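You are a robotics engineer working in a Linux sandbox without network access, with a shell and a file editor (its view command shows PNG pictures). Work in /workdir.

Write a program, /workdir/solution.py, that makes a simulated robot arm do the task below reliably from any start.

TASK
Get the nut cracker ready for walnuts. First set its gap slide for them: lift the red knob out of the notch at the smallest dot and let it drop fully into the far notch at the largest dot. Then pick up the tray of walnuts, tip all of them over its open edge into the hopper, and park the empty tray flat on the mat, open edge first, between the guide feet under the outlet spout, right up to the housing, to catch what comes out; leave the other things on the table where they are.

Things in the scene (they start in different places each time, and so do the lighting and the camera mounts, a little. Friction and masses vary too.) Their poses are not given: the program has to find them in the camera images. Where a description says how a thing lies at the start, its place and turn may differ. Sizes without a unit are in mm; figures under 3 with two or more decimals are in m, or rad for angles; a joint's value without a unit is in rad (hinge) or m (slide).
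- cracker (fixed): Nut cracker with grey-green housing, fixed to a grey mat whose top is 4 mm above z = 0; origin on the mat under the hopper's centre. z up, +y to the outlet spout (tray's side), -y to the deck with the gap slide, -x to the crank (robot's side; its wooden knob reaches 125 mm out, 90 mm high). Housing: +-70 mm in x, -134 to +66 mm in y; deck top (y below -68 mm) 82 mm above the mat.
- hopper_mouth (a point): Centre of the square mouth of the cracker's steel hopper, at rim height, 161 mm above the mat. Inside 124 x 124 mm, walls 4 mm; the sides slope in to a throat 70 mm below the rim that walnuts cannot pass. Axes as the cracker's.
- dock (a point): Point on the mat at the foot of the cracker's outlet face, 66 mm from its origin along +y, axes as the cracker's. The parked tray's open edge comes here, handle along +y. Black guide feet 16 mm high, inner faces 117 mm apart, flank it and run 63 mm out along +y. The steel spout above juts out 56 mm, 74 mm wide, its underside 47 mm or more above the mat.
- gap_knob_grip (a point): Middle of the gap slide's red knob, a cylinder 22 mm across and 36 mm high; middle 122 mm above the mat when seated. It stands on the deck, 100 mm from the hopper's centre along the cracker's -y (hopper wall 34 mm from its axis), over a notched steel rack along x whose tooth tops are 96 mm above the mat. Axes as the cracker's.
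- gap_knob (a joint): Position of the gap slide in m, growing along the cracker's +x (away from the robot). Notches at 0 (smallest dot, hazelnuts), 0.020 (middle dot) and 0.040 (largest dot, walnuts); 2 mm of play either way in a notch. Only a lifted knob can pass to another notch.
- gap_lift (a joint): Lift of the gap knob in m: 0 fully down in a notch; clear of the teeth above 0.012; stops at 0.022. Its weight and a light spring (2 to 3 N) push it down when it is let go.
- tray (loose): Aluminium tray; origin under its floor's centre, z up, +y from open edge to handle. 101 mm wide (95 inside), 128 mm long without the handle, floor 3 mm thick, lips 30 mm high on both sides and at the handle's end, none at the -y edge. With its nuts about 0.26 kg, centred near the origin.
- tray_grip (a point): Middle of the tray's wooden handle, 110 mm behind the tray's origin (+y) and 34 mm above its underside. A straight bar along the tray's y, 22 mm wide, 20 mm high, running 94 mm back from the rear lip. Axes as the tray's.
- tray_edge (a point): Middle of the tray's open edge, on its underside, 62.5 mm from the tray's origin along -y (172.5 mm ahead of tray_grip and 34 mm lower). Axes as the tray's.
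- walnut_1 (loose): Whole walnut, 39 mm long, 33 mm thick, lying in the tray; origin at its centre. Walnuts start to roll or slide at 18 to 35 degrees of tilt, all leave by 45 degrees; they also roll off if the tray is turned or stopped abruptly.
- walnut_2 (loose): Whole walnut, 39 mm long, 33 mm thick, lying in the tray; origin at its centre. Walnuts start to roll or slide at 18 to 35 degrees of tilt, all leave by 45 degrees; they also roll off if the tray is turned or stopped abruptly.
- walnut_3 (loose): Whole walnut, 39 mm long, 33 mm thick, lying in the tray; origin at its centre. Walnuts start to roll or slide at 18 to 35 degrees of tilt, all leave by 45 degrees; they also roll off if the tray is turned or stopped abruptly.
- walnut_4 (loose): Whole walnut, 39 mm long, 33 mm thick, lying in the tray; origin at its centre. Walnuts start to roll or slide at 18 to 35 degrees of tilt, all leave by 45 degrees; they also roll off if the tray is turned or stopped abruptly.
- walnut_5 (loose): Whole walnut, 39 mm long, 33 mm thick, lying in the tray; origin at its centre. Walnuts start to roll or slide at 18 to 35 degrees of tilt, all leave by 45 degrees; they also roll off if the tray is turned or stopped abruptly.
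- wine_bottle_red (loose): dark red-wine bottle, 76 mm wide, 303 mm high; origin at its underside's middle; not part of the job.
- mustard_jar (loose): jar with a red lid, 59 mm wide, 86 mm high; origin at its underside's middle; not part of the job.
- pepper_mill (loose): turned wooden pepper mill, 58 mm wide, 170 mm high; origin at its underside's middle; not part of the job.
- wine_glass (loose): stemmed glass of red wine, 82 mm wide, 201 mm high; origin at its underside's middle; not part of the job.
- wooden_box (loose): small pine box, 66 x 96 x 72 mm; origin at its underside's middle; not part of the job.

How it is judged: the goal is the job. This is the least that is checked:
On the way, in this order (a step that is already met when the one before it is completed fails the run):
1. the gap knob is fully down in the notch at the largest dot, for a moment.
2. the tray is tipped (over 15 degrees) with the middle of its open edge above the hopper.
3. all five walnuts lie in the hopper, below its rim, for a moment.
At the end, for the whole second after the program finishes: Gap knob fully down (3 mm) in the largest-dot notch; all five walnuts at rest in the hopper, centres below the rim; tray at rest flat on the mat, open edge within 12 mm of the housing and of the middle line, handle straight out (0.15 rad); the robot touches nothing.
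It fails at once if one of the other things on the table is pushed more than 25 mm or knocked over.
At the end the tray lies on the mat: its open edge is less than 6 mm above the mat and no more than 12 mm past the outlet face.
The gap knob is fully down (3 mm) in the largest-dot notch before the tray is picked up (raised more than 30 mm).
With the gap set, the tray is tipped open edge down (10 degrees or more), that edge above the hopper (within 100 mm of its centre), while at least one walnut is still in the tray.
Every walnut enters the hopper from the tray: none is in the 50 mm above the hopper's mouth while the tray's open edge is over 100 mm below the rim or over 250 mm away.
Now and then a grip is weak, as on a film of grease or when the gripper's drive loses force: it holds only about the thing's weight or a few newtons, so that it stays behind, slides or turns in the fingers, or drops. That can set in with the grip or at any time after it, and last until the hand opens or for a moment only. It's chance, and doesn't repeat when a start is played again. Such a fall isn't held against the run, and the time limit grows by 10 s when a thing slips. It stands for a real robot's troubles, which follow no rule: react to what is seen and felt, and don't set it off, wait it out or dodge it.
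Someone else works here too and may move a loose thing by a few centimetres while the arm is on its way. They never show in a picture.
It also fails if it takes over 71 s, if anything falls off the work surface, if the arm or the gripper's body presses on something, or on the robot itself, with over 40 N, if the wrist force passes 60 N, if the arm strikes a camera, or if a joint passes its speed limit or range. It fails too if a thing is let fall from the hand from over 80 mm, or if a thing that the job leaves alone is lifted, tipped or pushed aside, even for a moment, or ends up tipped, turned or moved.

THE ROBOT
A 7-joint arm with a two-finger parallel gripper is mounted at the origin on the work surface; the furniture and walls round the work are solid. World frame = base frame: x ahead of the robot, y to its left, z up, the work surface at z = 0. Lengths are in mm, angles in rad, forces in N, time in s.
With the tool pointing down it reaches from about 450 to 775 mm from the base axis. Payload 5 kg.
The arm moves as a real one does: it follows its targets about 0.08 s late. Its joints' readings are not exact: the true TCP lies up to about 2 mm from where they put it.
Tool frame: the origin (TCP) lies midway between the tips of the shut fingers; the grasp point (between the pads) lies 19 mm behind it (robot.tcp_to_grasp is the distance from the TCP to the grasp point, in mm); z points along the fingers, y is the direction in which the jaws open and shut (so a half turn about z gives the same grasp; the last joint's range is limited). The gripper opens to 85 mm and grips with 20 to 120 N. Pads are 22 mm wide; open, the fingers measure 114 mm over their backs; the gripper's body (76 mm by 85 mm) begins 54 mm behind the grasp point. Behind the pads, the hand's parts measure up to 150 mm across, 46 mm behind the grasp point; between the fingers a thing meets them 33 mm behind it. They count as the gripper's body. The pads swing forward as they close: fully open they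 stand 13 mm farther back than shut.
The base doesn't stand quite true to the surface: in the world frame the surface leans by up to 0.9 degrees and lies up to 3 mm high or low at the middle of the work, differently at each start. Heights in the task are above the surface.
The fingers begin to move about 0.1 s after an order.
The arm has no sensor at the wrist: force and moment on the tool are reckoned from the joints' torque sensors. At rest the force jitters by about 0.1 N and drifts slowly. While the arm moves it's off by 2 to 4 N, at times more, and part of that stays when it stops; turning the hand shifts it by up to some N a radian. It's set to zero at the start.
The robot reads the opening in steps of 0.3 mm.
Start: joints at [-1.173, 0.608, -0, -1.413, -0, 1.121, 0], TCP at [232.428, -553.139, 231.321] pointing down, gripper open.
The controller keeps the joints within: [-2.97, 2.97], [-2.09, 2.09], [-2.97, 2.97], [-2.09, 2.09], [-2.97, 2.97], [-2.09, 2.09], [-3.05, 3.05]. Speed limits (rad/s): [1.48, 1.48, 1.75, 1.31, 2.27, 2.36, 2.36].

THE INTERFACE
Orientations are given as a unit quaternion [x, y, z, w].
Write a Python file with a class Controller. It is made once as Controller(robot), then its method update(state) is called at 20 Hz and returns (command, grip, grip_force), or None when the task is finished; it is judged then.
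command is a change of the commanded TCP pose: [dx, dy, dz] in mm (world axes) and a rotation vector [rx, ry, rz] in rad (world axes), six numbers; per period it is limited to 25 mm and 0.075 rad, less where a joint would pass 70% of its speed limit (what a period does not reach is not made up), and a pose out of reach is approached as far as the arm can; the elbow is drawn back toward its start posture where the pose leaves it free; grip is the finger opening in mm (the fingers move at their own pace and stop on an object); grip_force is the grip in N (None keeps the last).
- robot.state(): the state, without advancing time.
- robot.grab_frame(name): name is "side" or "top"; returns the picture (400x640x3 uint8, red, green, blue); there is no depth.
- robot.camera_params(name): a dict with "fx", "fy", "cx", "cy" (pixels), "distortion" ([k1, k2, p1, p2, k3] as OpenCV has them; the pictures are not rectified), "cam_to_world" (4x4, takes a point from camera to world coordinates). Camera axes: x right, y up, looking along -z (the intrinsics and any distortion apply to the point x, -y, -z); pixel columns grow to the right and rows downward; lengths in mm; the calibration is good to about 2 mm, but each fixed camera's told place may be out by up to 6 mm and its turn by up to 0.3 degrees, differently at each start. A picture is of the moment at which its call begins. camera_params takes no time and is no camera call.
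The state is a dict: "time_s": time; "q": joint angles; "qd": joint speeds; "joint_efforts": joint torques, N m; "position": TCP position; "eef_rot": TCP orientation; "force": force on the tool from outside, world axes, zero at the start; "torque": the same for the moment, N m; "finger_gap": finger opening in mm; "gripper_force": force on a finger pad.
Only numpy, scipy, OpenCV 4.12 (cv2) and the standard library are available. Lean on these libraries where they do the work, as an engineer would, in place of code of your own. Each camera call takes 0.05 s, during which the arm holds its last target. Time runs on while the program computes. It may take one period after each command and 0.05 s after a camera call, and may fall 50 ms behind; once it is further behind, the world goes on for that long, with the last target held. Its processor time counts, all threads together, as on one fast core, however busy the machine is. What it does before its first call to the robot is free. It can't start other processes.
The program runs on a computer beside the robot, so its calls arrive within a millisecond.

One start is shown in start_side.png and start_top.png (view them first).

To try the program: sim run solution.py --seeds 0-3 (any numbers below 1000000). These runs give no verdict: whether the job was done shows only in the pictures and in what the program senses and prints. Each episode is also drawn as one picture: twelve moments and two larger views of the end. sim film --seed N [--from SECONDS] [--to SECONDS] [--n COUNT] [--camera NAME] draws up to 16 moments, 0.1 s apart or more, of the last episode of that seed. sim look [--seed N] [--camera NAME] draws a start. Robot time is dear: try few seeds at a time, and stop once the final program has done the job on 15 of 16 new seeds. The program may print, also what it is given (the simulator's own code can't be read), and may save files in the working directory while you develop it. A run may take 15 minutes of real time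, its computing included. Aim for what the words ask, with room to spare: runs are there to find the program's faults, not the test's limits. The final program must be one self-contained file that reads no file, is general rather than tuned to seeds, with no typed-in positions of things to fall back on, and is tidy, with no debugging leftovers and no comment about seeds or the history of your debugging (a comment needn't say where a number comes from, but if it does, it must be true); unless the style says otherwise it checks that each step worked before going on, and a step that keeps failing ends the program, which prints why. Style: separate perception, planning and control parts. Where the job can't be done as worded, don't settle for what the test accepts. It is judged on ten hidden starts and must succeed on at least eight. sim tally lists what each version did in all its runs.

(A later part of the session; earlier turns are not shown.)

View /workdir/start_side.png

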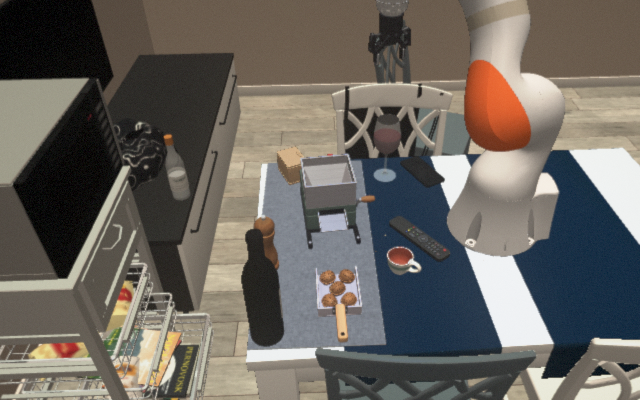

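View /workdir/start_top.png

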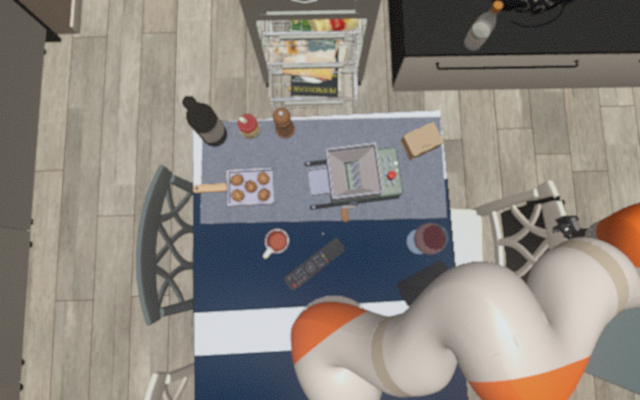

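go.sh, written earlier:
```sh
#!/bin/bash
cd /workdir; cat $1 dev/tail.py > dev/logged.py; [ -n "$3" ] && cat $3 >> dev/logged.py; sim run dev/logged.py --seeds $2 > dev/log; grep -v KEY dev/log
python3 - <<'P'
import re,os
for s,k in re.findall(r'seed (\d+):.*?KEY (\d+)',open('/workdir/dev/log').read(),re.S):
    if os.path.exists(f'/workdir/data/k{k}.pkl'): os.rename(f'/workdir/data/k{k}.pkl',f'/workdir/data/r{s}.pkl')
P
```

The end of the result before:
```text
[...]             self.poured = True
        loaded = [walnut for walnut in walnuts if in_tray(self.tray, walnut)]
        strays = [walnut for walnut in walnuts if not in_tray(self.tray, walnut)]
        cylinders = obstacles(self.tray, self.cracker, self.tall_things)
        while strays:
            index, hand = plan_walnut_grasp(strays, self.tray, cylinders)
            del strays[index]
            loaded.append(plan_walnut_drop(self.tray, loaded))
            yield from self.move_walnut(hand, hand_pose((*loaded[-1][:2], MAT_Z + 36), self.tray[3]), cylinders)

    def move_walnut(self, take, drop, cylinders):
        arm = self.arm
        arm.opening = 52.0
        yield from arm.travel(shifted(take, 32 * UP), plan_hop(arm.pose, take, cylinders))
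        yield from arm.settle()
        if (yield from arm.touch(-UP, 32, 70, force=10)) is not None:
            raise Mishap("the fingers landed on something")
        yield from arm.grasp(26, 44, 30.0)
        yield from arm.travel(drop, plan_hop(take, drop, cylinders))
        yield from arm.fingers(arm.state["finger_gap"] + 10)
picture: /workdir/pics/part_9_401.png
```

View /workdir/pics/part_9_401.png

```bash
cd /workdir && cat dev/go.sh; ls dev data | head -120; cat dev/fr.py dev/pl.py dev/t6.py; cat dev/wrap*.py 2>/dev/null
```

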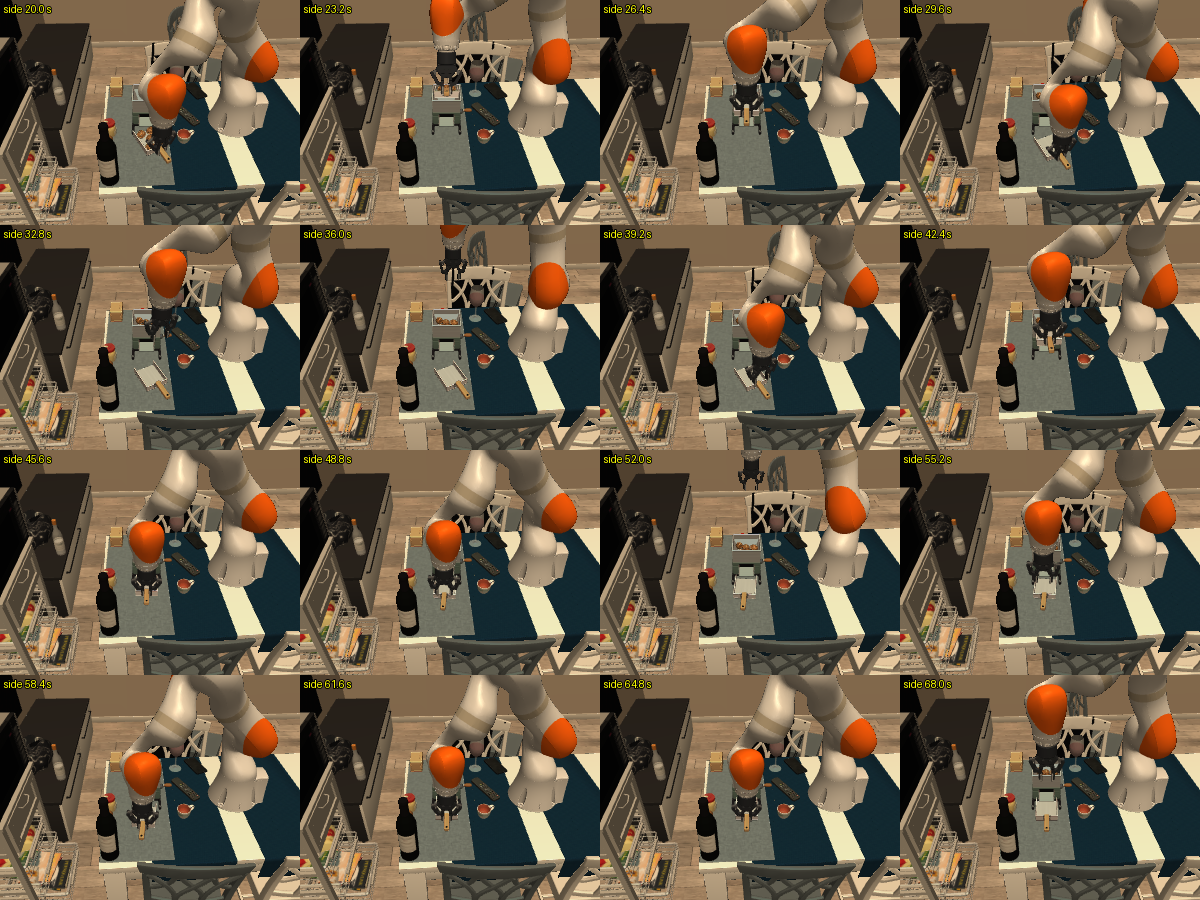

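```text
#!/bin/bash
cd /workdir; cat $1 dev/tail.py > dev/logged.py; [ -n "$3" ] && cat $3 >> dev/logged.py; sim run dev/logged.py --seeds $2 > dev/log; grep -v KEY dev/log
python3 - <<'P'
import re,os
for s,k in re.findall(r'seed (\d+):.*?KEY (\d+)',open('/workdir/dev/log').read(),re.S):
    if os.path.exists(f'/workdir/data/k{k}.pkl'): os.rename(f'/workdir/data/k{k}.pkl',f'/workdir/data/r{s}.pkl')
P
data:
r0.pkl
r1.pkl
r10.pkl
r100.pkl
r101.pkl
r102.pkl
r103.pkl
r104.pkl
r105.pkl
r106.pkl
r107.pkl
r11.pkl
r15.pkl
r16.pkl
r17.pkl
r18.pkl
r19.pkl
r2.pkl
r3.pkl
r304.pkl
r311.pkl
r313.pkl
r316.pkl
r343.pkl
r4.pkl
r5.pkl
r6.pkl
r7.pkl
r8.pkl
r9.pkl
s0.pkl
s1.pkl
s10.pkl
s11.pkl
s12.pkl
s13.pkl
s14.pkl
s15.pkl
s16.pkl
s17.pkl
s18.pkl
s19.pkl
s2.pkl
s200.pkl
s3.pkl
s4.pkl
s5.pkl
s6.pkl
s7.pkl
s8.pkl
s9.pkl

dev:
a.png
avg_c.png
avg_t.png
b.png
c.pkl
c.png
e1.pkl
e1.py
ends.py
f_side.png
f_top.png
fr.py
go.sh
grab.py
inj.py
inj2.py
log
logged.py
m_side.png
m_top.png
mode.py
mont.py
moved.py
perc.py
pl.py
t1.py
t2.py
t3.py
t4.py
t5.py
t6.py
t7.py
tail.py
v0.py
z_side.png
z_top.png
zoom.py
import pickle,cv2,numpy as np,sys
d=pickle.load(open(f'/workdir/data/r{sys.argv[1]}.pkl','rb'))
for c,(x0,y0,x1,y1) in (('top',(170,80,450,260)),('side',(220,90,440,360))):
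    ims=[]
    for n,i,f in d['frames']:
        if n!=c or (ims and i==last): continue
        last=i
        im=cv2.resize(f[y0:y1,x0:x1,::-1],None,fx=1.7,fy=1.7,interpolation=cv2.INTER_CUBIC)
        cv2.putText(im,'%.1f'%d['log'][min(i,len(d['log'])-1)]['time_s'],(5,20),0,.7,(0,255,255),2);ims.append(im)
    k=4 if c=='top' else 5
    while len(ims)%k: ims.append(0*ims[0])
    cv2.imwrite(f'/workdir/dev/f_{c}.png',np.vstack([np.hstack(ims[i:i+k]) for i in range(0,len(ims),k)]))
import pickle,numpy as np,sys
from scipy.spatial.transform import Rotation as Ro
np.set_printoptions(precision=2,suppress=True,linewidth=200,floatmode='fixed')
d=pickle.load(open(f'/workdir/data/r{sys.argv[1]}.pkl','rb'));c=d['cracker'][0] if d['cracker'] else np.zeros(4)
C=Ro.from_euler('z',c[3]).as_matrix()
for l in d['log'][::int(sys.argv[4])]:
    if float(sys.argv[2])<l['time_s']<float(sys.argv[3]):
        R=Ro.from_quat(l['eef_rot']).as_matrix()
        print('%.2f'%l['time_s'],((l['position']-c[:3])@C).round(1),l['force']@C,'Tjaw %.2f'%(l['torque']@R[:,1]),'%.2f %.2f'%(l['torque']@R[:,0],l['torque']@R[:,2]),'%.1f %.1f'%(l['finger_gap'],l['gripper_force']),l['tag'])
import sys,pickle,glob; sys.path.insert(0,'.')
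from solution import *
np.set_printoptions(precision=2,suppress=True,linewidth=200)
ims=[]
for s in map(int,sys.argv[1:]):
    d=pickle.load(open(f'data/r{s}.pkl','rb'))
    cam=Camera(d['params']['top']); cam.origin=d['cams']['top'][3]; c=Cracker(*d['cracker'])
    F=[f for n,i,f in d['frames'] if n=='top']; T0=View('top',cam,F[:2]); T=View('top',cam,F[2:3])
    t=find_tray(T0); tall=find_tall_things(T,c); o=cam.origin
    print(s,c.pose,[(int(x),int(y),r,round(float(P.scores(T,np.array([[x,y,4,np.arctan2(-(x-o[0]),y-o[1])]]))[0]),2)) for (x,y,r,h),P in zip(tall[1:],(BOTTLE,MILL,JAR,JAR))])
    try: h=plan_hold(t,c,tall)
    except Failure: h=Hold(0,0); print('FAIL')
    print('   ',[h.lean,h.dive,round(clearance(h.hand_on(t),tall)),round(clearance(h.hand_at(c,ENTRY_Y,ENTRY_Z,h.dive),tall)),round(clearance(h.hand_at(c,LANDING_Y,0),tall))],'r dock %.0f'%np.hypot(*h.hand(c.at(0,66,0),c.yaw)[:2]),'qmax',np.abs([l['q'] for l in d['log']]).max(0))
    Y,X=np.meshgrid(np.arange(480,-280,-2.),np.arange(720,220,-2.))
    im=cv2.remap(T.rgb,T.camera.project(np.stack([X,Y,0*X+4],-1)).astype(np.float32),None,cv2.INTER_CUBIC)[...,::-1].clip(0,255).astype(np.uint8).copy()
    for x,y,r,h in tall: cv2.circle(im,(int((480-y)/2),int((720-x)/2)),int(r/2),(0,255,0))
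    cv2.putText(im,str(s),(5,20),0,.7,(0,255,255),2);ims.append(im)
while len(ims)%4: ims.append(0*im)
cv2.imwrite('dev/b.png',np.vstack([np.hstack(ims[i:i+4]) for i in range(0,len(ims),4)]))
```

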